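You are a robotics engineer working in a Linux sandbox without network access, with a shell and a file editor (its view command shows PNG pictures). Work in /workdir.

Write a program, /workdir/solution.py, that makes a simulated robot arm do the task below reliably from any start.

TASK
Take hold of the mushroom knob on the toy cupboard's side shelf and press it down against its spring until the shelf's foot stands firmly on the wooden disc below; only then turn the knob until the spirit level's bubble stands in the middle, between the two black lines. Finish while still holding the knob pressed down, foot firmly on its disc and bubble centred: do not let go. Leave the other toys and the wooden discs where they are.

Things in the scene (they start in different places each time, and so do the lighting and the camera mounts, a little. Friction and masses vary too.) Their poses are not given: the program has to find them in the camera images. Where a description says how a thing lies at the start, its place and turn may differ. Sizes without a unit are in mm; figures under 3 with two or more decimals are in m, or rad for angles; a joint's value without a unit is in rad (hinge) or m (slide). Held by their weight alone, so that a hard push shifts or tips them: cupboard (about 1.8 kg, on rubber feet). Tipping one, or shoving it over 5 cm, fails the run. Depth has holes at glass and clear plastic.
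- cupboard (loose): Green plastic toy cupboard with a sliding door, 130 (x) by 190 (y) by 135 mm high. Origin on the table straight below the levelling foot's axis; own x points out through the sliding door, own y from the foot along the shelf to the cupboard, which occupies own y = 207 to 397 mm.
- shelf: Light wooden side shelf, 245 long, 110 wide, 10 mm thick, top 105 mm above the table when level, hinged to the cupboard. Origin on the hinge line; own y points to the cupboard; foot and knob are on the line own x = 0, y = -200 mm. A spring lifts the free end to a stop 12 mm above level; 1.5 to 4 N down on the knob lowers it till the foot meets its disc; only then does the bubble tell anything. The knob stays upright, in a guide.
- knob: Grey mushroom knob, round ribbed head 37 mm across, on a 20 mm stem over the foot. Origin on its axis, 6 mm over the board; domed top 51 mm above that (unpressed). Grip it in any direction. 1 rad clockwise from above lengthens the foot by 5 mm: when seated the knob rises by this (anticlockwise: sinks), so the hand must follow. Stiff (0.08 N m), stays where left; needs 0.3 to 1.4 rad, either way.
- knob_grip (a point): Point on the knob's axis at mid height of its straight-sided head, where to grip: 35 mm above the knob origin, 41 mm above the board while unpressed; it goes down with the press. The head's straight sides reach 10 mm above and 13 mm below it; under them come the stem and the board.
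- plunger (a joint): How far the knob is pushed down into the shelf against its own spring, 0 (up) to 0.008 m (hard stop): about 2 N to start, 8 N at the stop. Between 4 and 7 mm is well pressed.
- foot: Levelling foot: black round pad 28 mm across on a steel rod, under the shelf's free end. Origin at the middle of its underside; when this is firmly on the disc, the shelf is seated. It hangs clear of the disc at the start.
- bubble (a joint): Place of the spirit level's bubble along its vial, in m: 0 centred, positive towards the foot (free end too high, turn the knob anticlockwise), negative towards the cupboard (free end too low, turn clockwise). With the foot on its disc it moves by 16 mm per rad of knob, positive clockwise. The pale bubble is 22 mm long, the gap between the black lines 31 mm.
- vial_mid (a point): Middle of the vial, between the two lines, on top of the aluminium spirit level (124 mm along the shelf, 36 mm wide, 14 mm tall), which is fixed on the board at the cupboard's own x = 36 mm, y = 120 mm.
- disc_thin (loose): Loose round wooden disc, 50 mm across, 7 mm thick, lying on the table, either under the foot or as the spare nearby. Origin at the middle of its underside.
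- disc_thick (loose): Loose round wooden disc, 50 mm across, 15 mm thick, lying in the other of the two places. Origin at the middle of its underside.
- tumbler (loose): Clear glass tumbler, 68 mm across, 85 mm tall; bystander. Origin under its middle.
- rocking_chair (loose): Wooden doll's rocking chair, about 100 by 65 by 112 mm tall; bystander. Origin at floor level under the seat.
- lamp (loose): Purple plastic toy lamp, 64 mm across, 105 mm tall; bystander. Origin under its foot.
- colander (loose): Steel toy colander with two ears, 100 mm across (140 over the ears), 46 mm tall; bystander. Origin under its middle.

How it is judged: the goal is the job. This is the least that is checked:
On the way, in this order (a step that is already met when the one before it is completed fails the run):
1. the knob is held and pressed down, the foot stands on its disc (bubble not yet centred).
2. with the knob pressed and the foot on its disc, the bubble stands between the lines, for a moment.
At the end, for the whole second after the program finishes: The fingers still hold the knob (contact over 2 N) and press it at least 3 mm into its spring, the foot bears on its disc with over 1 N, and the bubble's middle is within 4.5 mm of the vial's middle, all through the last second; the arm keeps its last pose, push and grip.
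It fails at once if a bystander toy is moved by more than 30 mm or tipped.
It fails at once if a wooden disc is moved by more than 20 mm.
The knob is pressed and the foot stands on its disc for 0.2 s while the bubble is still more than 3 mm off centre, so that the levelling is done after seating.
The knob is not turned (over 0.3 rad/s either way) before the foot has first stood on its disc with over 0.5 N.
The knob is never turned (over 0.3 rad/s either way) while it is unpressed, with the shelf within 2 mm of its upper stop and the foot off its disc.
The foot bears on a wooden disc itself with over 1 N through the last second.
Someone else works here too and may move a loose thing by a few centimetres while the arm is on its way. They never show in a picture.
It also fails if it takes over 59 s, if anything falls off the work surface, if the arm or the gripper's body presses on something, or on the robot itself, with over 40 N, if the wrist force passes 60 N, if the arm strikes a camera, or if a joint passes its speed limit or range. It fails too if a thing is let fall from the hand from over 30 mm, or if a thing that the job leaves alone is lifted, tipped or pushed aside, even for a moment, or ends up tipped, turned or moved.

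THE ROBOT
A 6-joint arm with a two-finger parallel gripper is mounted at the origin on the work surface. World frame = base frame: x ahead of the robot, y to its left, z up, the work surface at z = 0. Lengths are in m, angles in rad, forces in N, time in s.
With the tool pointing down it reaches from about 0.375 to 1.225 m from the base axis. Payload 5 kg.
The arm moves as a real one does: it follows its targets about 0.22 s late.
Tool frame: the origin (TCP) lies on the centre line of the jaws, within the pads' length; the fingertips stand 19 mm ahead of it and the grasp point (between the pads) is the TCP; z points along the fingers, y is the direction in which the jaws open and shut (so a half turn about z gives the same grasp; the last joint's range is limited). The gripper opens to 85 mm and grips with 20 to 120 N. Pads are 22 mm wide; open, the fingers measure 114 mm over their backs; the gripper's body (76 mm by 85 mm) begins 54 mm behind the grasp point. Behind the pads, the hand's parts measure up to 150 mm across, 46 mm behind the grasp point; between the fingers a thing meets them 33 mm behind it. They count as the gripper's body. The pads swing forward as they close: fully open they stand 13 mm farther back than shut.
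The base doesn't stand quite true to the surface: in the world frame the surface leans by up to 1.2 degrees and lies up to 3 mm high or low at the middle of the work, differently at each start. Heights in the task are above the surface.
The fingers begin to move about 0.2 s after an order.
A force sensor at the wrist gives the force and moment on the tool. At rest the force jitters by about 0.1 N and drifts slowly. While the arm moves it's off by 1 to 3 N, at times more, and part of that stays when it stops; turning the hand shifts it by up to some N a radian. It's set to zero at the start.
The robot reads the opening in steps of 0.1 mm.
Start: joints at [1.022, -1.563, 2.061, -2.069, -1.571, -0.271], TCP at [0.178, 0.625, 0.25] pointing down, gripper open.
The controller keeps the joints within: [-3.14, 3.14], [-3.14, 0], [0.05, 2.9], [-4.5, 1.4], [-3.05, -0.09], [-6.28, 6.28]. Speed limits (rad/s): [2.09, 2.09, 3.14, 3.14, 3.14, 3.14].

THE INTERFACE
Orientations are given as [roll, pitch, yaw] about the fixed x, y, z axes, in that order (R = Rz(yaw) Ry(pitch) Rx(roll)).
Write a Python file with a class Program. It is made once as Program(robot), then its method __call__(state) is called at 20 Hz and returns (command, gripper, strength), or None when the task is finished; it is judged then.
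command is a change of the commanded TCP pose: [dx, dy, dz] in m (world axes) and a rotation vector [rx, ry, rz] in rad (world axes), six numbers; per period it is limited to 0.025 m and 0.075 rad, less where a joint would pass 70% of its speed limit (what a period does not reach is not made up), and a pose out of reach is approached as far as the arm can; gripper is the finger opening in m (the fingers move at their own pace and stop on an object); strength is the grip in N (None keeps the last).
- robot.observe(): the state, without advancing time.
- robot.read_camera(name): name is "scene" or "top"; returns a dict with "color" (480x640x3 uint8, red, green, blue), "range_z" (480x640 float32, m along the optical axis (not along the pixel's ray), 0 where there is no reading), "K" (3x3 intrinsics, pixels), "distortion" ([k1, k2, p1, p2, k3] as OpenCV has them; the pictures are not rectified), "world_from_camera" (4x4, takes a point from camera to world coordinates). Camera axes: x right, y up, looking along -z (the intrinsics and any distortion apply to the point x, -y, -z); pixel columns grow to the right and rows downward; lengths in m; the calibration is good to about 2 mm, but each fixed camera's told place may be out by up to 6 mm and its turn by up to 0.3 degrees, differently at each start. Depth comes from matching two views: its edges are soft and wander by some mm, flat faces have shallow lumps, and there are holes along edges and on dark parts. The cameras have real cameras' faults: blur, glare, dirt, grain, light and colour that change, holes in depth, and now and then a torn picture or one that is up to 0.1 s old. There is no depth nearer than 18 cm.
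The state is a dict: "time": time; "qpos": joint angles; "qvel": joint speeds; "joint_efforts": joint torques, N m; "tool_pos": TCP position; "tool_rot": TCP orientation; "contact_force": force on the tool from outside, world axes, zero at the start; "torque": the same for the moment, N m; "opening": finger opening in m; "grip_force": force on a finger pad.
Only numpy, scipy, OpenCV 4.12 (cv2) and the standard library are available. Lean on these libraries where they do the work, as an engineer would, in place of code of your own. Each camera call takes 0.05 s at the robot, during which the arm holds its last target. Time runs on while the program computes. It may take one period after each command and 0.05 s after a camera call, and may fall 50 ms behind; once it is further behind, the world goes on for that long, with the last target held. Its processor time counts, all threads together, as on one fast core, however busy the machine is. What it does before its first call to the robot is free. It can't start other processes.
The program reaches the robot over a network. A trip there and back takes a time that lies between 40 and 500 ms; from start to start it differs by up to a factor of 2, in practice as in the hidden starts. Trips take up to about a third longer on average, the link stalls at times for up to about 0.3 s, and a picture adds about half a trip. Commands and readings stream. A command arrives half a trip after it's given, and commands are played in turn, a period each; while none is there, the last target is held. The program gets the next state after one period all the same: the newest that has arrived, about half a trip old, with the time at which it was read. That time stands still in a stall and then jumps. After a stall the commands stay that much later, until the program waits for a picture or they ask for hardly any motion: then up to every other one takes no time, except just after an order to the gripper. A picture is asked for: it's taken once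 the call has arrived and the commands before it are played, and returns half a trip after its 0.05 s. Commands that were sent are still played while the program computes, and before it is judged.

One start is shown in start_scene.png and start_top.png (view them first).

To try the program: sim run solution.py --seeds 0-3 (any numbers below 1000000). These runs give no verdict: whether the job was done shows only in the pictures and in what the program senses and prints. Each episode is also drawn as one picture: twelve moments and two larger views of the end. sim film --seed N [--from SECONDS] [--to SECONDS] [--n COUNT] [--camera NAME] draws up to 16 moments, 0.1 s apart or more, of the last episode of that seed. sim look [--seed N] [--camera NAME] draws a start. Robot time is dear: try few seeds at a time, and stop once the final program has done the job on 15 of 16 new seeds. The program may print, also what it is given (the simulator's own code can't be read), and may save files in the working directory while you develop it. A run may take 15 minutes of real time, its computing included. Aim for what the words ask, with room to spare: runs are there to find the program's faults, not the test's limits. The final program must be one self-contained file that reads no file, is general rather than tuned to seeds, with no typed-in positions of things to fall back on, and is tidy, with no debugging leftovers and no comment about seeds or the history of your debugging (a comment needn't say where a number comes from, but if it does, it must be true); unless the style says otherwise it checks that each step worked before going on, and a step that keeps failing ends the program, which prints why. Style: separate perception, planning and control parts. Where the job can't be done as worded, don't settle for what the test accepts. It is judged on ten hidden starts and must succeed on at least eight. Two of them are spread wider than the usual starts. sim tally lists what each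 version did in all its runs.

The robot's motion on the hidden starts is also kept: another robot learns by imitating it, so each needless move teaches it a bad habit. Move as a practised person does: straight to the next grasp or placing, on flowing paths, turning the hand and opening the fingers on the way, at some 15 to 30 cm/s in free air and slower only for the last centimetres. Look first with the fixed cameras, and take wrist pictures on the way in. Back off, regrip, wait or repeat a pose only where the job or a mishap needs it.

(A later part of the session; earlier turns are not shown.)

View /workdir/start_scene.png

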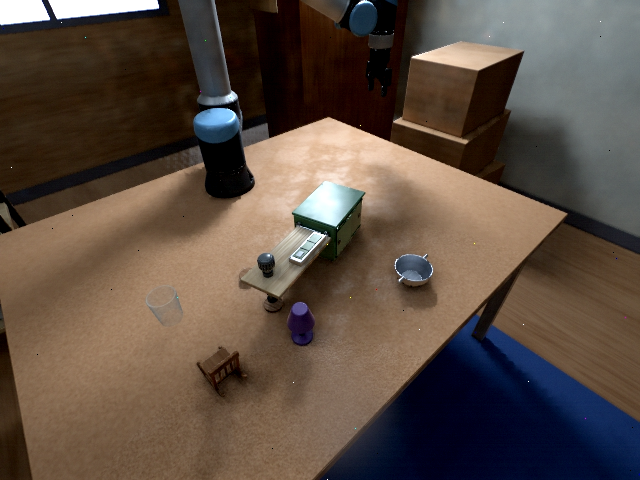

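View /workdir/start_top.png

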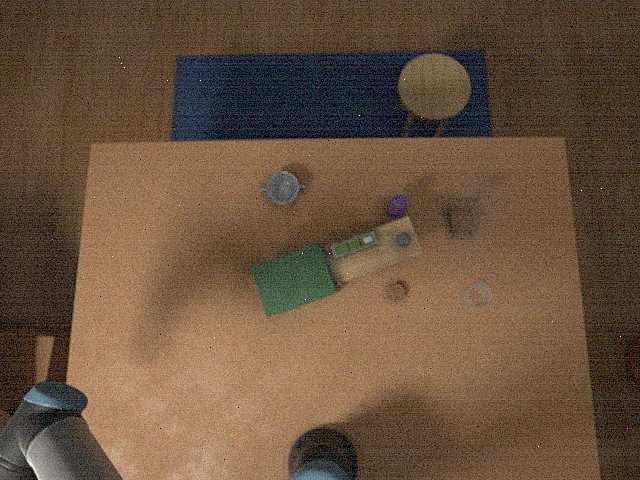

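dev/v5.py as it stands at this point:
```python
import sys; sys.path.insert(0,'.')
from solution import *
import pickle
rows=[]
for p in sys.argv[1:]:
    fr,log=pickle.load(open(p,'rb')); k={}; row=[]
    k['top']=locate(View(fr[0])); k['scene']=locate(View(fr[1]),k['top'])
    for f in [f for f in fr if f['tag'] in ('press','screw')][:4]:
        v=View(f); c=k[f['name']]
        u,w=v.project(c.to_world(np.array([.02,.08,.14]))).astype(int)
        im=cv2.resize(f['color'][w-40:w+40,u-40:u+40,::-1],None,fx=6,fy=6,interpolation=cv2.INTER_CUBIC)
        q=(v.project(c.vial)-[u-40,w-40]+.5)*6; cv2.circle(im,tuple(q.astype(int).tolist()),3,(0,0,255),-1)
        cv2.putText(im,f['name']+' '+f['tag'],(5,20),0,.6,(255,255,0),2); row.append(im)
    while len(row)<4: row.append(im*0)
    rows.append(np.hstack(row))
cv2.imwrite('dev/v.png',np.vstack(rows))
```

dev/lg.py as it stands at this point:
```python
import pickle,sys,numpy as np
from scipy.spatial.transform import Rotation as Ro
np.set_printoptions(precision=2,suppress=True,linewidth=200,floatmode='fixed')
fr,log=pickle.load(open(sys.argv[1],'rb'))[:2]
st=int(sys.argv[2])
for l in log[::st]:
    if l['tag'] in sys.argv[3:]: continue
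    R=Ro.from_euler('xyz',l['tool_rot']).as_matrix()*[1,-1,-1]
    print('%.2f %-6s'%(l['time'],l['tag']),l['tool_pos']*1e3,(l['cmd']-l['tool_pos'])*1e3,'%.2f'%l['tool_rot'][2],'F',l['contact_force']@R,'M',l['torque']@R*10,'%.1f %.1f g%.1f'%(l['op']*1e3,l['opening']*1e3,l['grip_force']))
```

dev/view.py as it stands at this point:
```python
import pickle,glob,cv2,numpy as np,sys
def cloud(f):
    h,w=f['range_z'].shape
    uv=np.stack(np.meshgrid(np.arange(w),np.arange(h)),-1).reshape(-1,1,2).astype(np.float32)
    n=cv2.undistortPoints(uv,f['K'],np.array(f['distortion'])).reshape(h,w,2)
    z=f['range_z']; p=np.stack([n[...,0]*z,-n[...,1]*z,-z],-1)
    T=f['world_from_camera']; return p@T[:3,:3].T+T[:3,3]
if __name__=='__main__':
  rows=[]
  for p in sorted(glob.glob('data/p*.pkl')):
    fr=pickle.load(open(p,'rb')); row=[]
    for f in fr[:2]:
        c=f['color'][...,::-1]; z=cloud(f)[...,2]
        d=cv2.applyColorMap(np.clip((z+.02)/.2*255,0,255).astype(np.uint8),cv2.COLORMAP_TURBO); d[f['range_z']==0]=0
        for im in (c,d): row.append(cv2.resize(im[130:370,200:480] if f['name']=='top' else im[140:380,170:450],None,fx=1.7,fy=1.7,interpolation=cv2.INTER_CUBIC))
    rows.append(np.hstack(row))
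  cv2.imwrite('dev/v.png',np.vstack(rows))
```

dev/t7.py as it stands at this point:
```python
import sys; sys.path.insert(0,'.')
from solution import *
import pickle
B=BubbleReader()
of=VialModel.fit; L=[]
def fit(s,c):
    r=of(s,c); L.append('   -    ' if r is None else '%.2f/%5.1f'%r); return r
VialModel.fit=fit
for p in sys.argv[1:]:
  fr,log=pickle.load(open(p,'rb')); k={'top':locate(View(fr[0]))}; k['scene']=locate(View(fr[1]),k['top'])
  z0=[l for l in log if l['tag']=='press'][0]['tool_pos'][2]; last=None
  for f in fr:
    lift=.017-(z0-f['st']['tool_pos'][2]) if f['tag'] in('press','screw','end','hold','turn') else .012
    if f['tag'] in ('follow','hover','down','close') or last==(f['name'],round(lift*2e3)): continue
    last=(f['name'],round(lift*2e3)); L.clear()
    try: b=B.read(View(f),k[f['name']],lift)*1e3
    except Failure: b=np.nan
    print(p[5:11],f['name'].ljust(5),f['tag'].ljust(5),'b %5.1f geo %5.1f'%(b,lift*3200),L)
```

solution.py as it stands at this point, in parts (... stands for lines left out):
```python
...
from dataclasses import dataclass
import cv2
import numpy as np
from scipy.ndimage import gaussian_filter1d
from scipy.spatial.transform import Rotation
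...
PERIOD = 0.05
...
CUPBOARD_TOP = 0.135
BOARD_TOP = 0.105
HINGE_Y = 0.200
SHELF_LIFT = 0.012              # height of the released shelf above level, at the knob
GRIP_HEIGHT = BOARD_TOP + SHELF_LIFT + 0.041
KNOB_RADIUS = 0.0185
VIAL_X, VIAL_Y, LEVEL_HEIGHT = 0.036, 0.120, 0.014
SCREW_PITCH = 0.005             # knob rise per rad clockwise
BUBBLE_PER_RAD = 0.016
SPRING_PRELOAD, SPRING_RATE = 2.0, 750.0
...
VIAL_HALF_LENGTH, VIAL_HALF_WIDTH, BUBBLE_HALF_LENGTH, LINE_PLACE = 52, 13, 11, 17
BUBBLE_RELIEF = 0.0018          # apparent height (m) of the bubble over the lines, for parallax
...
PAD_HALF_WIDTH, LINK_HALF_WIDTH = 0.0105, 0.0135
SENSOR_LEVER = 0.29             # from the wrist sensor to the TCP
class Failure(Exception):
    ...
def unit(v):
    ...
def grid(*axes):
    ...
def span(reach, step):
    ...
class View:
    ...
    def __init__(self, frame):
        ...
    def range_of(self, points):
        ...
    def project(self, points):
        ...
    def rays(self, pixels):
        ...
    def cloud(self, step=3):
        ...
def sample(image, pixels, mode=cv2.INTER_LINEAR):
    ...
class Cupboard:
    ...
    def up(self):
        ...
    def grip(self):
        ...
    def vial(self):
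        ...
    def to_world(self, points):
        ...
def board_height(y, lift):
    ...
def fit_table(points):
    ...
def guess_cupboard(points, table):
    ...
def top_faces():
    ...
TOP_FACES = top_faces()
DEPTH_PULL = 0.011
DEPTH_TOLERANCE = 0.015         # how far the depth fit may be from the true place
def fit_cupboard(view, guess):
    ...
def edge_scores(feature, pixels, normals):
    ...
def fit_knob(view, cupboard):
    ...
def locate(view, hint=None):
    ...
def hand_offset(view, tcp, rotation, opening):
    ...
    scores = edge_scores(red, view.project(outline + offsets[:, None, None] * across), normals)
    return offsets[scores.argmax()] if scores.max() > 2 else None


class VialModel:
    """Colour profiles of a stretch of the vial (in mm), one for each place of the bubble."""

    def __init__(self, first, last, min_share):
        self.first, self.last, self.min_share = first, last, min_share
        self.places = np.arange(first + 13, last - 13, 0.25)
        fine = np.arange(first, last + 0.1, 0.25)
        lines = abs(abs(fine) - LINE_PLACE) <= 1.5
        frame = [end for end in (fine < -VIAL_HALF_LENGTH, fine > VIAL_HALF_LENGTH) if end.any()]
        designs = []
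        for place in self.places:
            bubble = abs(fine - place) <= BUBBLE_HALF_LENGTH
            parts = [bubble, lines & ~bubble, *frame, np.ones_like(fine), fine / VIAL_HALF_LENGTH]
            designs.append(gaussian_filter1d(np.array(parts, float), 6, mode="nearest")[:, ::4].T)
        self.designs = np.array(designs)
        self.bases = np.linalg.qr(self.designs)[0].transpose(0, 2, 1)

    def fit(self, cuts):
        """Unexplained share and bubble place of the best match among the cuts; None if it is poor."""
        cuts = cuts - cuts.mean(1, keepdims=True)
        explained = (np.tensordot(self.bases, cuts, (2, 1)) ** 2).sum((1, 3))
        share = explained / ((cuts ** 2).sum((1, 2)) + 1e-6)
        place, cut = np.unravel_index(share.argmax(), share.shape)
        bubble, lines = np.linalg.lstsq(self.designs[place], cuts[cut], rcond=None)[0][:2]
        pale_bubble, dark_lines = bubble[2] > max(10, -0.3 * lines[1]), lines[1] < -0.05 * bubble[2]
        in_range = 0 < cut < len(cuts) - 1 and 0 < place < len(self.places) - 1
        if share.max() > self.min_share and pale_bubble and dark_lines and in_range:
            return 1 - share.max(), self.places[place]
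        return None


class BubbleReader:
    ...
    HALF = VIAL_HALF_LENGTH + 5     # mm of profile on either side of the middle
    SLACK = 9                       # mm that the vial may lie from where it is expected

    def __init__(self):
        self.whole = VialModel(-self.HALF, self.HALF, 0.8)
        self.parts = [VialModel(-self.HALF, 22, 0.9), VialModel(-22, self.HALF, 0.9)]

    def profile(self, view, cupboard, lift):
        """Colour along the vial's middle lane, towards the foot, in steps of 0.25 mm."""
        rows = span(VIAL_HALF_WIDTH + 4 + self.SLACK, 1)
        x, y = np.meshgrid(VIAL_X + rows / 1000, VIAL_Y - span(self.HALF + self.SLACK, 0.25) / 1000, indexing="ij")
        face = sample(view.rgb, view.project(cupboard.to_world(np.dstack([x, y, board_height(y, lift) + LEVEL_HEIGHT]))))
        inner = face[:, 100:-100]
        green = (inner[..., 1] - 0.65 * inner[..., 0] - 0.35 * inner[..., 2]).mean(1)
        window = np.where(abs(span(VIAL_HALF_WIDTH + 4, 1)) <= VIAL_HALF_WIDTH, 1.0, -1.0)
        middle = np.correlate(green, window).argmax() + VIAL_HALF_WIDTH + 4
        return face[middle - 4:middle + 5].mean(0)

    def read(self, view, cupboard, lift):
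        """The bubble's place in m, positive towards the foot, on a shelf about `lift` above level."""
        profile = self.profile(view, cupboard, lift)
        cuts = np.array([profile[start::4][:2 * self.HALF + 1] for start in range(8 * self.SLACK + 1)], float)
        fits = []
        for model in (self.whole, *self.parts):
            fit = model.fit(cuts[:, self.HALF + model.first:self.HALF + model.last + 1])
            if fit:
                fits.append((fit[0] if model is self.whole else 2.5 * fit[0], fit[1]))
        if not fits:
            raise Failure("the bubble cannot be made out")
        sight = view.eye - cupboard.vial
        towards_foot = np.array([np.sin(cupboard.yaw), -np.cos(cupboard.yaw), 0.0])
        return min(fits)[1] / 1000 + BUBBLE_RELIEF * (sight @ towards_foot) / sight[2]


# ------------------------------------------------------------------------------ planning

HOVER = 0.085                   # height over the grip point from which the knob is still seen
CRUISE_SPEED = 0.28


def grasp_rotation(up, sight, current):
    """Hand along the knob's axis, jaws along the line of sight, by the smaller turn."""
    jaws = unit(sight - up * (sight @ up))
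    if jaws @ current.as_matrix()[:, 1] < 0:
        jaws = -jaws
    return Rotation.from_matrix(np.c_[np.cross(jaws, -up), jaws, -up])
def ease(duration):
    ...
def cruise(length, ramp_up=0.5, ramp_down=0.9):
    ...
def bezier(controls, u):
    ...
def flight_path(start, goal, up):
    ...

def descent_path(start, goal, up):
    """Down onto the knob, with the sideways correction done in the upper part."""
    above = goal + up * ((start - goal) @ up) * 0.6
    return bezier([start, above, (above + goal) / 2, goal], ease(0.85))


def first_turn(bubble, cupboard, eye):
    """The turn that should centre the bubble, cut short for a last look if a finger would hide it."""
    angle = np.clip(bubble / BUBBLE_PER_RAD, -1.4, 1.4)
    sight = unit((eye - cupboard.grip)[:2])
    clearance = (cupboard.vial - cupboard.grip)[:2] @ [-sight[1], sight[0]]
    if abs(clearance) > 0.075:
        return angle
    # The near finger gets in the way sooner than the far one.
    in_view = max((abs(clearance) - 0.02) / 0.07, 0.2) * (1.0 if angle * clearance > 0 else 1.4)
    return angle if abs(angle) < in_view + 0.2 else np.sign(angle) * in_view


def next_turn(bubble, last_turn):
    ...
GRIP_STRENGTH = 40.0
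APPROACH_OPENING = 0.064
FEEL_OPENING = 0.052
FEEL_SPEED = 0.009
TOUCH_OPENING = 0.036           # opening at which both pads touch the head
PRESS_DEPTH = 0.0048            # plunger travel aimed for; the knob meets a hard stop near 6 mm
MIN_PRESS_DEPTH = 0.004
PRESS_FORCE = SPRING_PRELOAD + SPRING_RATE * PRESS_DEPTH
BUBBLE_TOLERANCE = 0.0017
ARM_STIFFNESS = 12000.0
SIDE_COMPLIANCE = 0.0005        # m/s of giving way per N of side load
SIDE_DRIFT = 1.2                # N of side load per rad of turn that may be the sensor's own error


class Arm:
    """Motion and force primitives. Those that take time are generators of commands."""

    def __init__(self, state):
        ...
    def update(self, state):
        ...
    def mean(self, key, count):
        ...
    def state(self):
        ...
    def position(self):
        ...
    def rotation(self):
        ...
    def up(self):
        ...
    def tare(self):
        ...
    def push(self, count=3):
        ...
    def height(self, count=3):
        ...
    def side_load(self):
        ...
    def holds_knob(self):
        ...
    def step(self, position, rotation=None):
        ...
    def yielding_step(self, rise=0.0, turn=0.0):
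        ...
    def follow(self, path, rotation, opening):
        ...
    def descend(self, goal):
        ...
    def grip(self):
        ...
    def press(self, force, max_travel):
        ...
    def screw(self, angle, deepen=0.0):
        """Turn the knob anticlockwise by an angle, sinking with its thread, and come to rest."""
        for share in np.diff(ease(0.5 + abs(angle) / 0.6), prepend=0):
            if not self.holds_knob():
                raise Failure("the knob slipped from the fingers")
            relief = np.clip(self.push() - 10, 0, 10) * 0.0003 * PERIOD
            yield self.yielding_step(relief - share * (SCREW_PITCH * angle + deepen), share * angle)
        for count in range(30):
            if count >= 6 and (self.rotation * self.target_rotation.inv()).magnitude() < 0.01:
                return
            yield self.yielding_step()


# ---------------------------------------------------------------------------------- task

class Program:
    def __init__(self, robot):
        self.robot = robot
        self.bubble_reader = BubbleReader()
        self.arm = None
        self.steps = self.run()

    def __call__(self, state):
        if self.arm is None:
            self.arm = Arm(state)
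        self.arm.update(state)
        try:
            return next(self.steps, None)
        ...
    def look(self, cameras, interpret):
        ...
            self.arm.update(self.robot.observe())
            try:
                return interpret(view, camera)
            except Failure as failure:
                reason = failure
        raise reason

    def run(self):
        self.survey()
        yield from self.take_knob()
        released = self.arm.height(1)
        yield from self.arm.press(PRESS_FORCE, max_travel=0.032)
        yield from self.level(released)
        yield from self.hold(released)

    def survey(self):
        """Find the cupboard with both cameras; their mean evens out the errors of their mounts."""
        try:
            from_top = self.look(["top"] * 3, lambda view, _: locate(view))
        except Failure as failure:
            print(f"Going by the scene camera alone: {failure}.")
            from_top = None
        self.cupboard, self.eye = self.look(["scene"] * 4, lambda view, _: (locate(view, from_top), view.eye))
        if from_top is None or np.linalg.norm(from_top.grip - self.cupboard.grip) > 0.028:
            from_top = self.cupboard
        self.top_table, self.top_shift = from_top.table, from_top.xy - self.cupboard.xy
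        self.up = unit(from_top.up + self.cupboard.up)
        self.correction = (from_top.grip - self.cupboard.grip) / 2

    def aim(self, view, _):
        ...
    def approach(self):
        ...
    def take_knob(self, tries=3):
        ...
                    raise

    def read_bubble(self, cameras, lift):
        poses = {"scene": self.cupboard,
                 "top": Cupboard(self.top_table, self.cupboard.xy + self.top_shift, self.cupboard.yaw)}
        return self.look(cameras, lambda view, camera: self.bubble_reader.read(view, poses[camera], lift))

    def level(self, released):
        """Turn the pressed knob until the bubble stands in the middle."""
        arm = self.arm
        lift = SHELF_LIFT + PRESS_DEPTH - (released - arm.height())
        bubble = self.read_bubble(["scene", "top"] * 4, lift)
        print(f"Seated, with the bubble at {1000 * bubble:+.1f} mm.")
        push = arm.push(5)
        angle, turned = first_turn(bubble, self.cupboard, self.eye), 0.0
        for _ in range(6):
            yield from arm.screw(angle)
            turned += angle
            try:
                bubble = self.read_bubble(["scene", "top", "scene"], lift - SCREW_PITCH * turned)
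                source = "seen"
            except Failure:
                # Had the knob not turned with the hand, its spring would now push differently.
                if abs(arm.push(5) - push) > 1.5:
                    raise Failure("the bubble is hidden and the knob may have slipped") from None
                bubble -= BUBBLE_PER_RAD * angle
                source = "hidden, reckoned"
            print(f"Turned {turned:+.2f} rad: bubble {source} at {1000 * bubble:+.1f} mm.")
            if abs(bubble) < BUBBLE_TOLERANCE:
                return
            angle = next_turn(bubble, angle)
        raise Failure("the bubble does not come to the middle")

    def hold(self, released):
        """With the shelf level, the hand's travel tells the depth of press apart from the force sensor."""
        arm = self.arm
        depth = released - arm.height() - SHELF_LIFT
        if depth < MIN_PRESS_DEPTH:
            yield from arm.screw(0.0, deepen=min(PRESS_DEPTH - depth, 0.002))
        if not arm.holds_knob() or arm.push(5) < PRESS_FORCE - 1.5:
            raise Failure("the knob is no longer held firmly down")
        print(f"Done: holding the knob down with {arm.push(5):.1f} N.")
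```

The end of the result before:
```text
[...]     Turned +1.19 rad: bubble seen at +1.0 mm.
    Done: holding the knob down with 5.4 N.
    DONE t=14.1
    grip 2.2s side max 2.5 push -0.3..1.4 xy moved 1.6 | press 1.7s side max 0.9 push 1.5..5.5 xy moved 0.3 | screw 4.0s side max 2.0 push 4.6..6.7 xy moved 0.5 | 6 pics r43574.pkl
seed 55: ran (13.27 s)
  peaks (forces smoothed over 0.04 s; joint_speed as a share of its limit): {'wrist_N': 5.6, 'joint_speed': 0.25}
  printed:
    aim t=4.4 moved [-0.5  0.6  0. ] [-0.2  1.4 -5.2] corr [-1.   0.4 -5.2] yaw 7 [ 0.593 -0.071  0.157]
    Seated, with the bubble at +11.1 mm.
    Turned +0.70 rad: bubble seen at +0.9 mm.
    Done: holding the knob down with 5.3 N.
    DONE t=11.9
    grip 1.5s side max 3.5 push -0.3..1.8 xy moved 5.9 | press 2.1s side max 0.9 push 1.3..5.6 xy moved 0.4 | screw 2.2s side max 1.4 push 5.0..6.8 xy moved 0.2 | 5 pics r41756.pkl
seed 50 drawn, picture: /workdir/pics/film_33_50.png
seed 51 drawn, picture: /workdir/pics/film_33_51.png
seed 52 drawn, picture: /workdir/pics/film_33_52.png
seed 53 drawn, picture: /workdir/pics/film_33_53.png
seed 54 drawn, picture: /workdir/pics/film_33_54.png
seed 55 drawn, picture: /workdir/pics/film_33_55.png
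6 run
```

```bash
cd /workdir; python3 dev/v5.py data/r43697.pkl data/r43855.pkl; python3 dev/t7.py data/r43697.pkl data/r43855.pkl;  python3 dev/t10.py data/r43697.pkl data/r43855.pkl data/r43574.pkl data/r41380.pkl; python3 dev/lg.py data/r43697.pkl 3 follow descend | cut -c1-150
```

View /workdir/dev/v.png

```text
r43697 top   start b  37.9 geo  38.4 ['0.01/ 37.8', '   -    ', '0.01/ 37.5']
r43697 scene start b  36.8 geo  38.4 ['0.04/ 34.0', '   -    ', '0.04/ 35.0']
r43697 scene press b -10.2 geo -16.4 ['0.04/-13.0', '0.03/-12.8', '   -    ']
r43697 scene screw b  -7.5 geo  -6.0 ['0.04/-10.2', '0.04/-10.2', '   -    ']
r43697 scene screw b  -2.7 geo   1.0 ['0.10/ -5.5', '   -    ', '   -    ']
r43697 scene screw b  -1.2 geo  -1.6 ['0.08/ -4.0', '   -    ', '0.08/ -2.8']
r43855 top   start b  38.2 geo  38.4 ['0.01/ 38.0', '   -    ', '0.01/ 37.8']
r43855 scene start b  36.4 geo  38.4 ['0.04/ 33.8', '   -    ', '   -    ']
r43855 scene press b -11.1 geo -16.0 ['0.02/-13.8', '   -    ', '0.01/ -7.5']
r43855 scene screw b  -7.1 geo -11.1 ['0.05/ -9.8', '0.04/ -6.8', '0.04/ -4.2']
r43855 scene screw b  -2.1 geo  -7.1 ['0.04/ -4.8', '0.03/ -4.5', '0.02/ -1.2']
r43697 th  0.00 b -10.2 excess  0.0 | dM_y  0.00 dF_y  0.00 dM_x  0.00 | M_y  0.00 M_x -0.30 F_y -0.68 F_x -0.03 | b+3.2tr 60.6
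r43697 th -0.62 b  -7.5 excess -7.2 | dM_y -1.48 dF_y -0.91 dM_x -0.15 | M_y -1.48 M_x -0.45 F_y -1.59 F_x  1.29 | b+3.2tr 52.9
r43697 th -1.07 b  -2.7 excess -9.6 | dM_y -0.94 dF_y -1.01 dM_x -0.07 | M_y -0.94 M_x -0.37 F_y -1.69 F_x  2.35 | b+3.2tr 50.7
r43697 th -0.91 b  -1.2 excess -5.5 | dM_y -0.24 dF_y -0.31 dM_x  1.61 | M_y -0.24 M_x  1.30 F_y -0.99 F_x  3.73 | b+3.2tr 54.8
r43855 th  0.00 b -11.1 excess  0.0 | dM_y  0.00 dF_y  0.00 dM_x  0.00 | M_y -0.02 M_x -0.30 F_y -0.60 F_x -0.13 | b+3.2tr 59.3
r43855 th -0.30 b  -7.1 excess -0.8 | dM_y  0.02 dF_y -0.51 dM_x  0.42 | M_y  0.00 M_x  0.12 F_y -1.12 F_x  0.92 | b+3.2tr 58.5
r43855 th -0.55 b  -2.1 excess  0.1 | dM_y  0.02 dF_y -1.06 dM_x  0.67 | M_y  0.00 M_x  0.37 F_y -1.66 F_x  1.66 | b+3.2tr 59.4
r43574 th  0.00 b  16.0 excess  0.0 | dM_y  0.00 dF_y  0.00 dM_x  0.00 | M_y  0.20 M_x -0.49 F_y -0.07 F_x -0.39 | b+3.2tr 54.8
r43574 th  1.00 b   2.8 excess  2.7 | dM_y -0.85 dF_y -1.79 dM_x  1.91 | M_y -0.64 M_x  1.42 F_y -1.86 F_x  4.02 | b+3.2tr 57.4
r43574 th  1.19 b   0.5 excess  3.5 | dM_y -0.73 dF_y -1.58 dM_x  2.14 | M_y -0.53 M_x  1.65 F_y -1.65 F_x  4.76 | b+3.2tr 58.2
r41380 th  0.00 b  -6.8 excess  0.0 | dM_y  0.00 dF_y  0.00 dM_x  0.00 | M_y -0.77 M_x -0.41 F_y -0.94 F_x -0.47 | b+3.2tr 61.6
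r41380 th -0.42 b   2.5 excess  2.5 | dM_y  1.06 dF_y  0.85 dM_x -0.79 | M_y  0.29 M_x -1.20 F_y -0.09 F_x -1.17 | b+3.2tr 64.6
r41380 th -0.30 b  -0.0 excess  1.9 | dM_y  0.51 dF_y  0.47 dM_x  0.81 | M_y -0.26 M_x  0.40 F_y -0.48 F_x  0.33 | b+3.2tr 63.6
[1] [3.42] 3.9 4.58
[2] [1.09] 4.59 4.58
[1, 2] [ 6.61 -3.  ] 3.16 4.58
[1, 3] [4.5  1.69] 3.23 4.58
[1, 4] [3.58 4.77] 1.04 4.58
5.51 grip   [546.37  -7.33 160.71] [-0.00  0.02 -0.18] 0.89 F [1.21 0.35 0.14] M [-0.18 -0.63 -0.71] 50.6 57.1 g0.0
5.66 grip   [546.36  -7.32 160.54] [ 0.00  0.01 -0.01] 0.89 F [1.23 0.60 0.08] M [ 0.02 -0.68 -0.56] 49.3 52.4 g0.0
5.81 grip   [546.40  -7.31 160.55] [-0.04  0.00 -0.02] 0.89 F [ 1.16  0.56 -0.05] M [-0.29 -0.48 -0.73] 48.0 51.2 g0.0
5.96 grip   [546.37  -7.30 160.49] [-0.00 -0.01  0.04] 0.89 F [1.41 0.38 0.03] M [-0.12 -0.75 -0.56] 46.6 49.8 g0.0
6.11 grip   [546.38  -7.30 160.51] [-0.01 -0.01  0.02] 0.89 F [1.20 0.71 0.21] M [-0.09 -0.49 -0.70] 45.3 48.5 g0.0
6.26 grip   [546.37  -7.31 160.52] [-0.01  0.00  0.01] 0.89 F [ 1.26  0.39 -0.07] M [-0.25 -0.83 -0.72] 43.9 47.1 g0.0
6.41 grip   [546.38  -7.32 160.52] [-0.01  0.01  0.01] 0.89 F [ 1.44  0.46 -0.10] M [-0.14 -0.76 -0.68] 42.6 45.8 g0.0
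6.56 grip   [546.38  -7.29 160.51] [-0.02 -0.01  0.02] 0.89 F [1.30 0.65 0.14] M [-0.19 -0.64 -0.76] 41.2 44.4 g0.0
6.71 grip   [546.37  -7.30 160.51] [-0.01 -0.01  0.02] 0.89 F [1.28 0.27 0.18] M [-0.10 -0.57 -0.75] 39.9 43.1 g0.0
6.86 grip   [546.38  -7.32 160.51] [-0.01  0.01  0.02] 0.89 F [1.20 0.60 0.18] M [-0.08 -0.64 -0.78] 38.5 41.7 g0.0
7.01 grip   [546.39  -7.31 160.52] [-0.02  0.01  0.01] 0.89 F [1.25 0.47 0.16] M [-0.16 -0.62 -0.81] 37.2 40.4 g0.0
7.16 grip   [546.54  -7.42 160.65] [ 0.86 -0.73 -0.15] 0.89 F [ 1.11 -1.38  0.84] M [-5.77  0.23 -0.75] 36.6 39.0 g1.0
7.31 grip   [546.80  -7.60 160.88] [ 0.90 -0.78 -0.38] 0.89 F [ 0.70 -3.90  1.41] M [-12.75   0.95  -0.65] 36.0 37.6 g2.2
7.46 grip   [547.37  -8.07 160.89] [ 0.32 -0.31 -0.38] 0.89 F [ 0.45 -2.48  1.49] M [-8.89  0.99 -0.91] 24.0 36.7 g1.5
7.61 grip   [547.77  -8.37 160.75] [-0.08 -0.00 -0.25] 0.89 F [ 0.80 -0.97  1.57] M [-4.84  0.72 -0.64] 24.0 36.3 g0.8
7.76 press  [547.91  -8.48 160.75] [-0.19  0.05 -0.85] 0.89 F [ 1.00 -0.91  1.62] M [-4.16  0.62 -0.84] 24.0 34.8 g39.8
7.91 press  [547.92  -8.50 160.70] [-0.18  0.02 -3.20] 0.89 F [ 0.74 -0.70  1.86] M [-3.67  0.50 -0.77] 24.0 34.8 g39.8
8.06 press  [547.95  -8.52 160.30] [-0.21 -0.01 -4.78] 0.89 F [1.24 0.13 1.90] M [-2.06  0.45 -0.82] 24.0 34.8 g39.9
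8.21 press  [547.94  -8.52 158.64] [-0.20 -0.02 -3.94] 0.89 F [ 1.55 -0.11  2.43] M [-0.81 -0.14 -0.78] 24.0 34.8 g40.0
8.36 press  [547.91  -8.57 156.64] [-0.19  0.04 -3.49] 0.89 F [0.87 0.44 2.33] M [-0.65 -0.53 -0.84] 24.0 34.8 g40.0
8.51 press  [547.92  -8.62 155.35] [-0.22  0.09 -3.77] 0.89 F [1.18 0.66 2.32] M [-0.63 -0.39 -0.76] 24.0 34.8 g40.0
8.66 press  [547.93  -8.60 154.04] [-0.23  0.08 -3.66] 0.89 F [0.97 0.24 2.48] M [-1.04 -0.36 -0.62] 24.0 34.8 g40.0
8.81 press  [547.97  -8.62 152.57] [-0.28  0.08 -3.22] 0.89 F [1.26 0.00 2.53] M [-1.95 -0.26 -0.71] 24.0 34.8 g40.0
8.96 press  [547.92  -8.60 151.23] [-0.23  0.04 -3.64] 0.89 F [0.68 0.04 2.25] M [-1.98 -0.12 -0.65] 24.0 34.8 g40.0
9.11 press  [547.97  -8.66 150.10] [-0.27  0.07 -3.59] 0.89 F [ 0.85 -0.32  3.22] M [-2.27 -0.07 -0.77] 24.0 34.8 g40.0
9.26 press  [547.99  -8.67 148.64] [-0.26  0.05 -2.82] 0.89 F [ 1.02 -0.49  2.97] M [-2.68  0.24 -0.74] 24.0 34.8 g40.1
9.41 press  [547.97  -8.72 147.35] [-0.23  0.05 -2.88] 0.89 F [ 0.89 -0.90  3.15] M [-2.83  0.23 -0.82] 24.0 34.8 g40.1
9.56 press  [548.04  -8.75 146.49] [-0.27  0.04 -3.21] 0.89 F [ 0.87 -0.76  3.34] M [-2.72  0.29 -0.72] 24.0 34.8 g40.1
9.71 press  [548.06  -8.79 145.35] [-0.27  0.03 -2.75] 0.89 F [ 0.88 -0.83  3.57] M [-2.98  0.29 -0.74] 24.0 34.8 g40.1
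9.86 press  [548.09  -8.84 144.18] [-0.27  0.03 -2.58] 0.89 F [ 0.94 -1.16  3.58] M [-3.07  0.28 -0.59] 24.0 34.8 g40.1
10.01 press  [548.10  -8.90 143.26] [-0.25  0.05 -2.70] 0.89 F [ 0.93 -0.92  3.50] M [-3.13  0.32 -0.66] 24.0 34.8 g40.1
10.16 press  [548.16  -8.95 142.37] [-0.28  0.05 -2.88] 0.89 F [ 0.76 -0.79  3.30] M [-3.05  0.29 -0.71] 24.0 34.8 g40.1
10.31 press  [548.18  -9.00 141.37] [-0.28  0.05 -2.88] 0.89 F [ 0.97 -0.63  3.34] M [-2.58  0.27 -0.74] 24.0 34.8 g40.1
10.46 press  [548.21  -9.02 140.33] [-0.30  0.03 -2.29] 0.89 F [ 1.16 -0.84  4.09] M [-1.51  0.25 -0.67] 24.0 34.8 g40.2
10.61 press  [548.27  -9.10 139.35] [-0.35  0.09 -1.18] 0.89 F [ 0.78 -0.49  5.21] M [-0.65  0.39 -0.65] 24.0 34.8 g40.3
10.76 screw  [548.30  -9.13 138.72] [-0.38  0.10 -0.46] 0.89 F [0.70 0.08 5.90] M [-0.10  0.27 -0.60] 24.0 34.8 g40.3
11.19 screw  [548.33  -9.17 138.65] [-0.43  0.14 -0.26] 0.89 F [1.19 0.00 5.51] M [ 0.18  0.13 -0.88] 24.0 34.8 g40.3
11.34 screw  [548.33  -9.20 138.67] [-0.43  0.16 -0.04] 0.89 F [ 0.90 -0.30  5.66] M [-0.12  0.32 -0.46] 24.0 34.8 g40.3
11.49 screw  [548.33  -9.20 138.75] [-0.43  0.15  0.24] 0.88 F [ 1.59 -0.72  5.07] M [-0.47  0.35  0.18] 24.0 34.8 g40.3
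11.64 screw  [548.33  -9.20 138.96] [-0.43  0.14  0.47] 0.84 F [ 2.06 -0.47  5.49] M [-0.98  0.01  0.05] 24.0 34.8 g40.3
11.79 screw  [548.37  -9.23 139.28] [-0.46  0.17  0.61] 0.78 F [ 1.62 -0.74  5.67] M [-1.74 -0.61  0.10] 24.0 34.8 g40.3
11.94 screw  [548.38  -9.25 139.68] [-0.44  0.17  0.67] 0.70 F [ 2.33 -0.75  5.02] M [-2.60 -0.70  0.12] 24.0 34.8 g40.3
12.09 screw  [548.42  -9.29 140.15] [-0.46  0.18  0.61] 0.61 F [ 2.10 -0.89  5.04] M [-3.14 -0.99 -0.10] 24.0 34.8 g40.3
12.24 screw  [548.43  -9.31 140.60] [-0.43  0.16  0.48] 0.52 F [1.93 0.06 5.00] M [-4.20 -1.15 -0.18] 24.0 34.8 g40.3
12.39 screw  [548.48  -9.36 141.06] [-0.44  0.16  0.23] 0.43 F [ 2.38 -0.38  5.56] M [-4.72 -1.08 -0.53] 24.0 34.8 g40.3
12.54 screw  [548.50  -9.41 141.40] [-0.42  0.14 -0.04] 0.36 F [2.25 0.64 5.62] M [-5.04 -1.16 -0.51] 24.0 34.8 g40.3
12.69 screw  [548.53  -9.45 141.65] [-0.42  0.11 -0.29] 0.31 F [ 2.19 -0.30  5.58] M [-5.67 -1.07 -0.49] 24.0 34.8 g40.3
12.84 screw  [548.56  -9.50 141.81] [-0.42  0.08 -0.45] 0.28 F [2.30 0.04 5.30] M [-5.52 -1.06 -0.57] 24.0 34.8 g40.3
13.20 screw  [548.62  -9.64 141.83] [-0.45  0.17 -0.40] 0.27 F [2.53 0.23 5.21] M [-4.11 -1.45 -0.39] 24.0 34.8 g40.3
13.35 screw  [548.62  -9.67 141.83] [-0.43  0.16 -0.19] 0.27 F [2.63 0.57 5.14] M [-3.86 -1.32 -0.38] 24.0 34.8 g40.3
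13.50 screw  [548.63  -9.68 141.86] [-0.41  0.14  0.10] 0.26 F [2.68 0.66 5.60] M [-3.89 -1.19 -0.71] 24.0 34.8 g40.3
13.65 screw  [548.65  -9.74 142.02] [-0.41  0.16  0.33] 0.23 F [1.97 0.65 5.44] M [-3.97 -1.42 -0.62] 24.0 34.8 g40.3
13.80 screw  [548.67  -9.79 142.29] [-0.41  0.16  0.46] 0.18 F [ 2.52 -0.35  5.58] M [-5.08 -1.39 -0.61] 24.0 34.8 g40.3
13.95 screw  [548.72  -9.86 142.67] [-0.43  0.14  0.45] 0.11 F [ 2.61 -0.01  5.75] M [-7.92 -1.51 -0.80] 24.0 34.8 g40.3
14.10 screw  [548.78  -9.98 143.08] [-0.45  0.08  0.32] 0.03 F [ 3.79 -1.56  4.95] M [-10.85  -2.26  -0.84] 24.0 34.8 g40.3
14.25 screw  [548.81 -10.10 143.46] [-0.44 -0.02  0.11] -0.04 F [ 3.34 -1.78  5.29] M [-12.57  -3.16  -0.84] 24.0 34.8 g40.3
14.40 screw  [548.84 -10.27 143.80] [-0.44 -0.09 -0.20] -0.11 F [ 3.76 -1.09  5.23] M [-12.59  -3.50  -0.87] 24.0 34.8 g40.3
14.55 screw  [548.85 -10.44 143.99] [-0.43 -0.14 -0.39] -0.15 F [ 3.65 -0.28  5.16] M [-10.61  -2.99  -0.77] 24.0 34.8 g40.3
14.70 screw  [548.86 -10.60 144.04] [-0.43 -0.07 -0.45] -0.17 F [3.39 0.75 5.39] M [-7.06 -2.15 -0.77] 24.0 34.8 g40.3
15.06 screw  [548.86 -10.85 144.01] [-0.43  0.18 -0.54] -0.18 F [2.78 2.37 5.56] M [-1.40 -2.03 -0.89] 24.0 34.8 g40.3
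15.21 screw  [548.87 -10.87 144.02] [-0.45  0.21 -0.75] -0.18 F [3.02 2.27 5.49] M [-1.30 -2.14 -1.11] 24.0 34.8 g40.3
15.36 screw  [548.85 -10.87 143.94] [-0.43  0.21 -0.91] -0.16 F [3.29 2.57 5.52] M [-0.41 -2.55 -2.49] 24.0 34.8 g40.3
15.51 screw  [548.88 -10.85 143.79] [-0.47  0.19 -0.94] -0.13 F [2.71 3.03 5.12] M [ 0.51 -2.71 -2.42] 24.0 34.8 g40.3
15.66 screw  [548.90 -10.84 143.60] [-0.48  0.17 -0.83] -0.09 F [3.82 3.05 5.46] M [ 1.63 -3.23 -2.53] 24.0 34.8 g40.3
15.81 screw  [548.91 -10.82 143.40] [-0.49  0.16 -0.63] -0.05 F [3.36 3.21 5.65] M [ 2.09 -3.75 -2.62] 24.0 34.8 g40.3
15.96 screw  [548.90 -10.81 143.28] [-0.47  0.15 -0.51] -0.02 F [3.48 3.21 5.01] M [ 2.30 -3.65 -2.44] 24.0 34.8 g40.3
```

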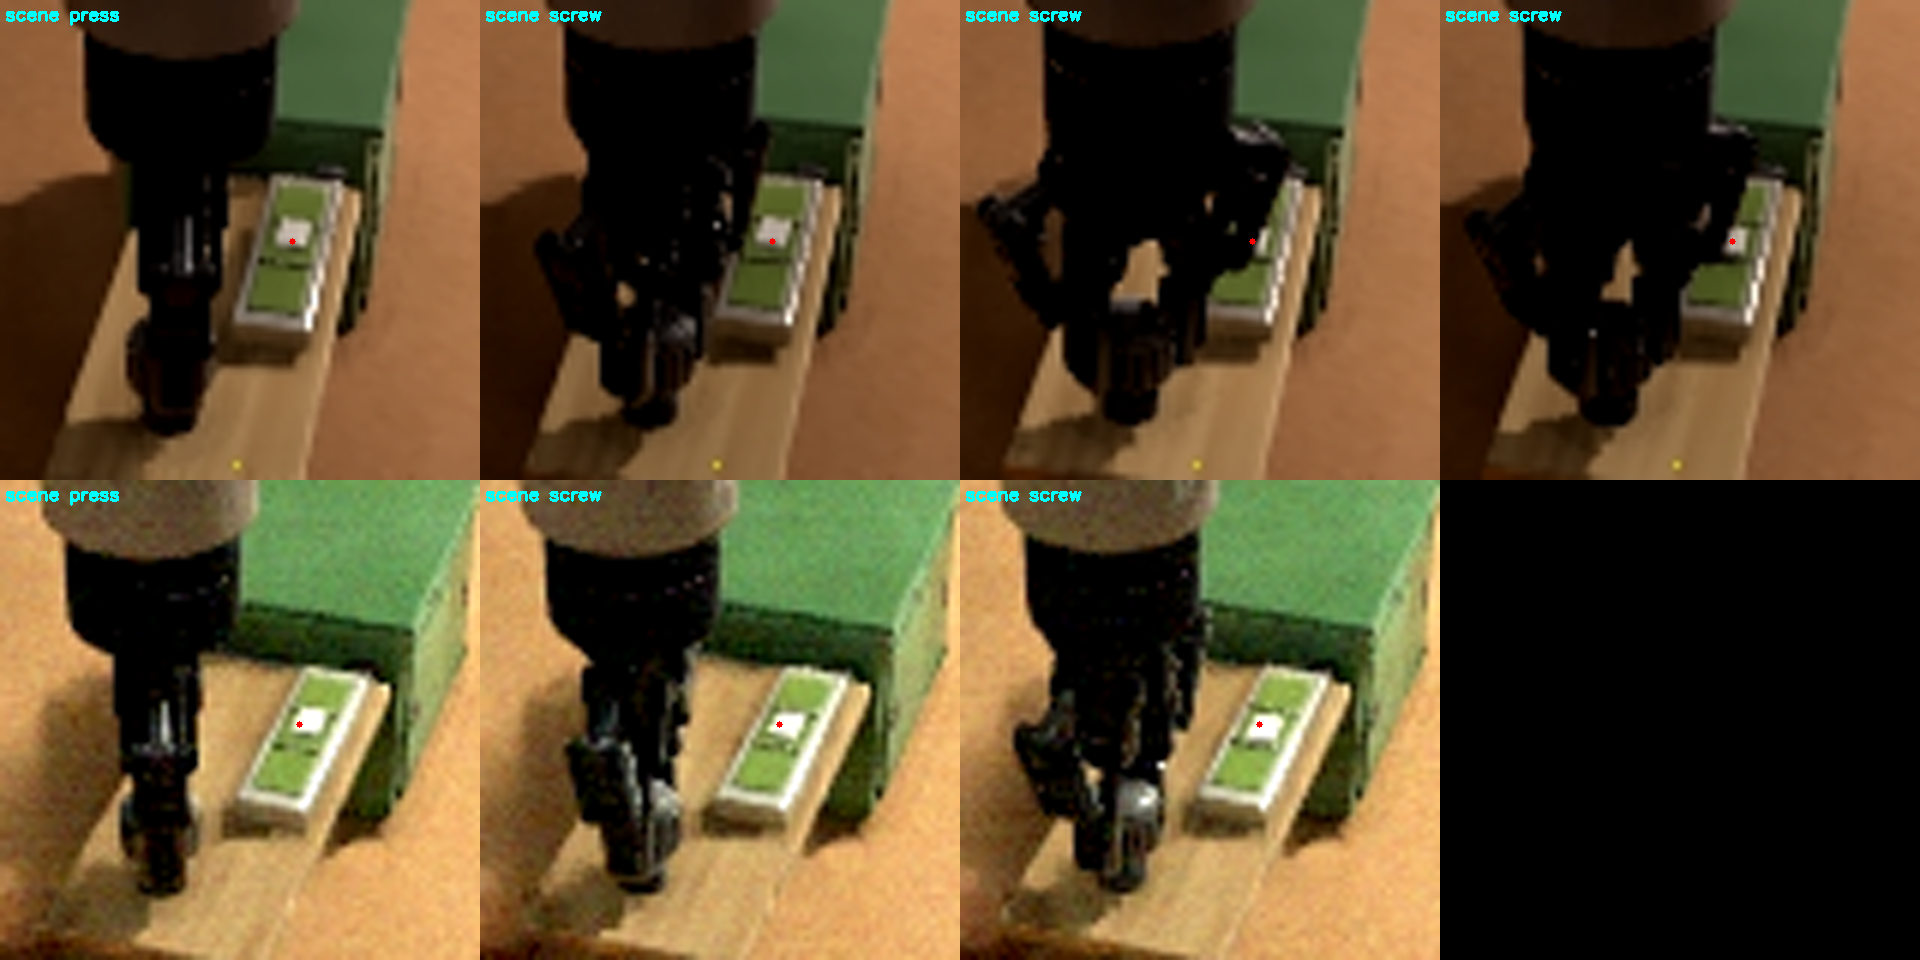

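```bash
cd /workdir; python3 - <<'E'
s=open('solution.py').read()
def rep(a,b):
    global s
    assert s.count(a)==1,a
    s=s.replace(a,b)
def between(a,b,new):
    global s
    i=s.index(a); j=s.index(b,i) if b else len(s); s=s[:i]+new+s[j:]
rep('''    def __init__(self, first, last, min_share):
        self.first, self.last, self.min_share = first, last, min_share
''','''    def __init__(self, first, last):
        self.first, self.last = first, last
''')
rep('"""Unexplained share and bubble place of the best match among the cuts; None if it is poor."""','"""Misfit (0 to 1) and bubble place of the best match among the cuts."""')
between("        if share.max() > self.min_share","    def profile",'''        return (1 - share.max() if pale_bubble and dark_lines and in_range else 1.0), self.places[place]


class BubbleReader:
    """Reads the bubble's place against the lines."""
    HALF = VIAL_HALF_LENGTH + 5     # mm of profile on either side of the middle
    SLACK = 9                       # mm that the vial may lie from where it is expected

    def __init__(self):
        self.whole = VialModel(-self.HALF, self.HALF)
        self.cupboard_end = VialModel(-self.HALF, 22)
        self.best_misfit = 0.15

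''')
between("    def read(self","# ------",'''    def read(self, view, cupboard, lift):
        """The bubble's place in m, positive towards the foot, on a shelf about `lift` above level."""
        profile = self.profile(view, cupboard, lift)
        cuts = np.array([profile[start::4][:2 * self.HALF + 1] for start in range(8 * self.SLACK + 1)], float)
        misfit, place = self.whole.fit(cuts)
        sight = view.eye - cupboard.vial
        if unit(sight)[2] > 0.9:
            # From above, the wrist often covers the end nearer the foot.
            limit = 0.06
            if misfit > 0.03:
                part = self.cupboard_end
                misfit, place = min((misfit, place), part.fit(cuts[:, :part.last - part.first + 1]))
        else:
            # From the side, a fit much worse than an earlier one means that a finger is in the way.
            limit = self.best_misfit + 0.05
            self.best_misfit = min(self.best_misfit, misfit)
        if misfit > limit:
            raise Failure("the bubble cannot be made out")
        towards_foot = np.array([np.sin(cupboard.yaw), -np.cos(cupboard.yaw), 0.0])
        return place / 1000 + BUBBLE_RELIEF * (sight @ towards_foot) / sight[2]


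''')
between("def first_turn","# -------",'''def first_turn(bubble):
    """The first turn tends to leave the bubble a little towards the foot, so it aims off."""
    return np.clip((bubble + 0.001) / BUBBLE_PER_RAD, -1.4, 1.4)


def next_turn(bubble, last_turn):
    """Turning back also relieves the side load, which moves the bubble too, so it takes less."""
    return bubble / BUBBLE_PER_RAD * (0.8 if bubble * last_turn < 0 else 1.0)


''')
rep("SIDE_DRIFT = 1.2 ","SIDE_DRIFT = 0.8 ")
rep("BUBBLE_TOLERANCE = 0.0017\n","BUBBLE_TOLERANCE = 0.0018\nBLIND_TURN = 0.2                # largest turn whose result is trusted without seeing the bubble\n")
rep('''            yield self.yielding_step()

''','''            yield self.yielding_step()

    def let_up(self, position, rotation):
        """Let the knob rise to where it was gripped, open, and only then turn the hand back."""
        for rise in np.diff(ease(0.8), prepend=0) * ((position - self.target) @ self.up):
            yield self.yielding_step(rise)
        self.opening = FEEL_OPENING
        for _ in range(40):
            if self.state["opening"] > FEEL_OPENING - 0.003:
                break
            yield self.step(self.target)
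        else:
            raise Failure("the fingers did not open")
        turn = (rotation * self.target_rotation.inv()).magnitude()
        path = bezier([self.target, position], ease(0.4 + turn / 1.2))
        yield from self.follow(np.r_[path, [position] * 8], rotation, FEEL_OPENING)

''')
between("    def run(self)","    def survey",'''    def run(self):
        arm = self.arm
        self.survey()
        yield from self.take_knob()
        for regrips in range(3):
            position, rotation, released = arm.target, arm.target_rotation, arm.height(1)
            yield from arm.press(PRESS_FORCE, max_travel=0.032)
            if (yield from self.level(released, turned_before=regrips > 0)):
                yield from self.hold(released)
                return
            if regrips < 2:
                print("The hand hides the bubble: taking a new grip.")
                yield from arm.let_up(position, rotation)
                yield from arm.grip()
        raise Failure("the hand keeps hiding the bubble")

''')
between("    def level(self","    def hold",'''    def level(self, released, turned_before):
        """Turn the pressed knob until the bubble is centred. Returns False if it is lost from view."""
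        arm = self.arm
        lift = SHELF_LIFT + PRESS_DEPTH - (released - arm.height())
        bubble = self.read_bubble(["scene", "top"] * 4, lift)
        print(f"Seated, with the bubble at {1000 * bubble:+.1f} mm.")
        if turned_before and abs(bubble) < BUBBLE_TOLERANCE:
            return True
        angle = next_turn(bubble, 0.0) if turned_before else first_turn(bubble)
        for _ in range(6):
            yield from arm.screw(angle)
            lift -= SCREW_PITCH * angle
            try:
                bubble = self.read_bubble(["scene", "top", "scene"], lift)
            except Failure:
                print(f"Turned {angle:+.2f} rad: bubble out of view.")
                return abs(angle) < BLIND_TURN
            print(f"Turned {angle:+.2f} rad: bubble at {1000 * bubble:+.1f} mm.")
            if abs(bubble) < BUBBLE_TOLERANCE:
                return True
            angle = next_turn(bubble, angle)
        raise Failure("the bubble does not come to the middle")

''')
rep('''        """With the shelf level, the hand's travel tells the depth of press apart from the force sensor."""''','''        """Check the press: with the shelf level, the hand's travel gives its depth without the force sensor."""''')
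open('solution.py','w').write(s)
t=open('dev/t7.py').read().replace("B=BubbleReader()\n","").replace("  fr,log=","  B=BubbleReader(); fr,log=").replace("if f['tag'] in ('follow',","if f['tag'] in ('start','','follow',")
open('dev/t7.py','w').write(t)
E
python3 dev/t7.py data/[qr]*.pkl | awk '{print}' | cut -c1-90
```

```text
q4091. scene hold  b  12.9 geo  16.0 ['0.04/ 10.5']
q4091. top   hold  b   nan geo  16.1 ['0.07/ 13.2', '1.00/  2.0']
q4091. scene turn  b   4.9 geo   8.0 ['0.08/  2.5']
q4091. top   turn  b   6.1 geo   8.0 ['0.01/  6.0']
r37769 scene press b  13.1 geo  12.2 ['0.03/ 11.2']
r37769 scene screw b   2.6 geo   0.1 ['0.04/  0.8']
r37769 scene screw b   1.1 geo  -1.9 ['0.03/ -0.8']
r37769 top   end   b   0.4 geo  -1.9 ['0.01/  0.5']
r37769 scene end   b   1.4 geo  -2.0 ['0.04/ -0.5']
r38515 scene press b -10.2 geo -11.0 ['0.03/-12.8']
r38515 scene screw b  -3.2 geo  -5.8 ['0.05/ -5.8']
r38515 scene screw b   nan geo  -3.0 ['1.00/  8.8']
r38515 top   screw b   nan geo  -2.9 ['1.00/ 10.8', '1.00/  8.8']
r38515 scene screw b   nan geo  -2.9 ['1.00/  8.8']
r38687 scene press b  14.9 geo  12.0 ['0.02/ 13.2']
r38687 scene screw b   0.7 geo  -1.2 ['0.03/ -1.0']
r38687 top   end   b   0.4 geo  -1.3 ['0.01/  0.5']
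r38687 scene end   b   0.9 geo  -1.3 ['0.02/ -0.8']
r38831 scene press b  10.3 geo   8.4 ['0.02/ 10.2']
r38831 scene screw b  -0.2 geo  -1.9 ['0.03/ -0.2']
r38831 top   end   b   nan geo  -1.8 ['0.06/ -0.2', '0.06/ -0.5']
r38831 scene end   b   0.1 geo  -1.8 ['0.02/  0.0']
r40540 scene press b  10.4 geo  11.5 ['0.08/  8.0']
r40540 scene screw b   2.7 geo   2.2 ['0.06/  0.2']
r40540 scene screw b   1.7 geo   0.3 ['0.09/ -0.8']
r40540 top   end   b   3.3 geo   0.3 ['0.16/  2.8', '0.01/  3.0']
r40540 scene end   b   1.9 geo   0.2 ['0.09/ -0.5']
r40601 scene press b  20.1 geo  16.5 ['0.02/ 17.8']
r40601 scene screw b  12.1 geo   9.6 ['0.02/  9.8']
r40601 scene screw b   nan geo  -1.9 ['1.00/  2.2']
r40601 top   screw b   1.0 geo  -1.8 ['0.05/  1.5', '0.02/  1.0']
r40788 scene press b  -4.3 geo  -9.8 ['0.05/ -6.2']
r40788 scene screw b  -0.0 geo  -5.3 ['0.05/ -2.0']
r40916 scene press b  14.6 geo  15.4 ['0.05/ 12.2']
r40916 scene screw b   3.1 geo   3.2 ['0.08/  0.8']
r40916 top   end   b   2.6 geo   3.2 ['0.01/  2.5']
r40916 scene end   b   3.3 geo   3.2 ['0.07/  1.0']
r41380 scene press b  -6.8 geo -14.0 ['0.01/ -7.2']
r41380 scene screw b   2.5 geo  -7.7 ['0.02/  2.0']
r41380 scene screw b  -0.0 geo  -9.2 ['0.03/ -0.5']
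r41756 scene press b  10.8 geo   8.6 ['0.02/  9.0']
r41756 scene screw b   0.6 geo  -2.3 ['0.02/ -1.2']
r42171 scene press b   9.5 geo   7.8 ['0.04/  7.0']
r42171 scene screw b   2.0 geo  -1.2 ['0.06/ -0.5']
r42171 scene screw b   0.5 geo  -3.2 ['0.09/ -2.0']
r42683 scene press b -10.6 geo -17.3 ['0.03/-11.2']
r42683 scene screw b   3.4 geo  -7.2 ['0.02/  2.8']
r42683 scene screw b  -2.1 geo  -9.5 ['0.03/ -2.8']
r42683 scene screw b  -0.6 geo  -7.9 ['0.03/ -1.2']
r43574 scene press b  16.0 geo  15.6 ['0.03/ 14.0']
r43574 scene screw b   2.8 geo  -0.2 ['0.02/  0.8']
r43574 scene screw b   0.5 geo  -3.3 ['0.03/ -1.5']
r43697 scene press b -10.2 geo -16.4 ['0.04/-13.0']
r43697 scene screw b  -7.5 geo  -6.0 ['0.04/-10.2']
r43697 scene screw b   nan geo   1.0 ['0.10/ -5.5']
r43697 scene screw b  -1.2 geo  -1.6 ['0.08/ -4.0']
r43855 scene press b -11.1 geo -16.0 ['0.02/-13.8']
r43855 scene screw b  -7.1 geo -11.1 ['0.05/ -9.8']
r43855 scene screw b  -2.1 geo  -7.1 ['0.04/ -4.8']
r43928 scene press b  18.7 geo  16.4 ['0.04/ 17.2']
r43928 scene screw b   1.2 geo  -1.3 ['0.04/ -0.2']
r44102 scene press b -14.5 geo -18.0 ['0.05/-16.8']
r44102 scene screw b   2.2 geo  -2.9 ['0.06/  0.0']
r44102 top   end   b   3.4 geo  -3.0 ['1.00/ -5.2', '0.00/  3.2']
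r44102 scene end   b   2.0 geo  -2.9 ['0.06/ -0.2']
r44541 scene press b  -6.3 geo  -9.5 ['0.01/ -6.8']
r44541 top   press b  -6.7 geo  -9.5 ['0.01/ -6.8']
r44541 scene screw b   0.9 geo  -3.7 ['0.02/  0.5']
r44541 top   screw b   0.8 geo  -3.7 ['0.01/  0.8']
```

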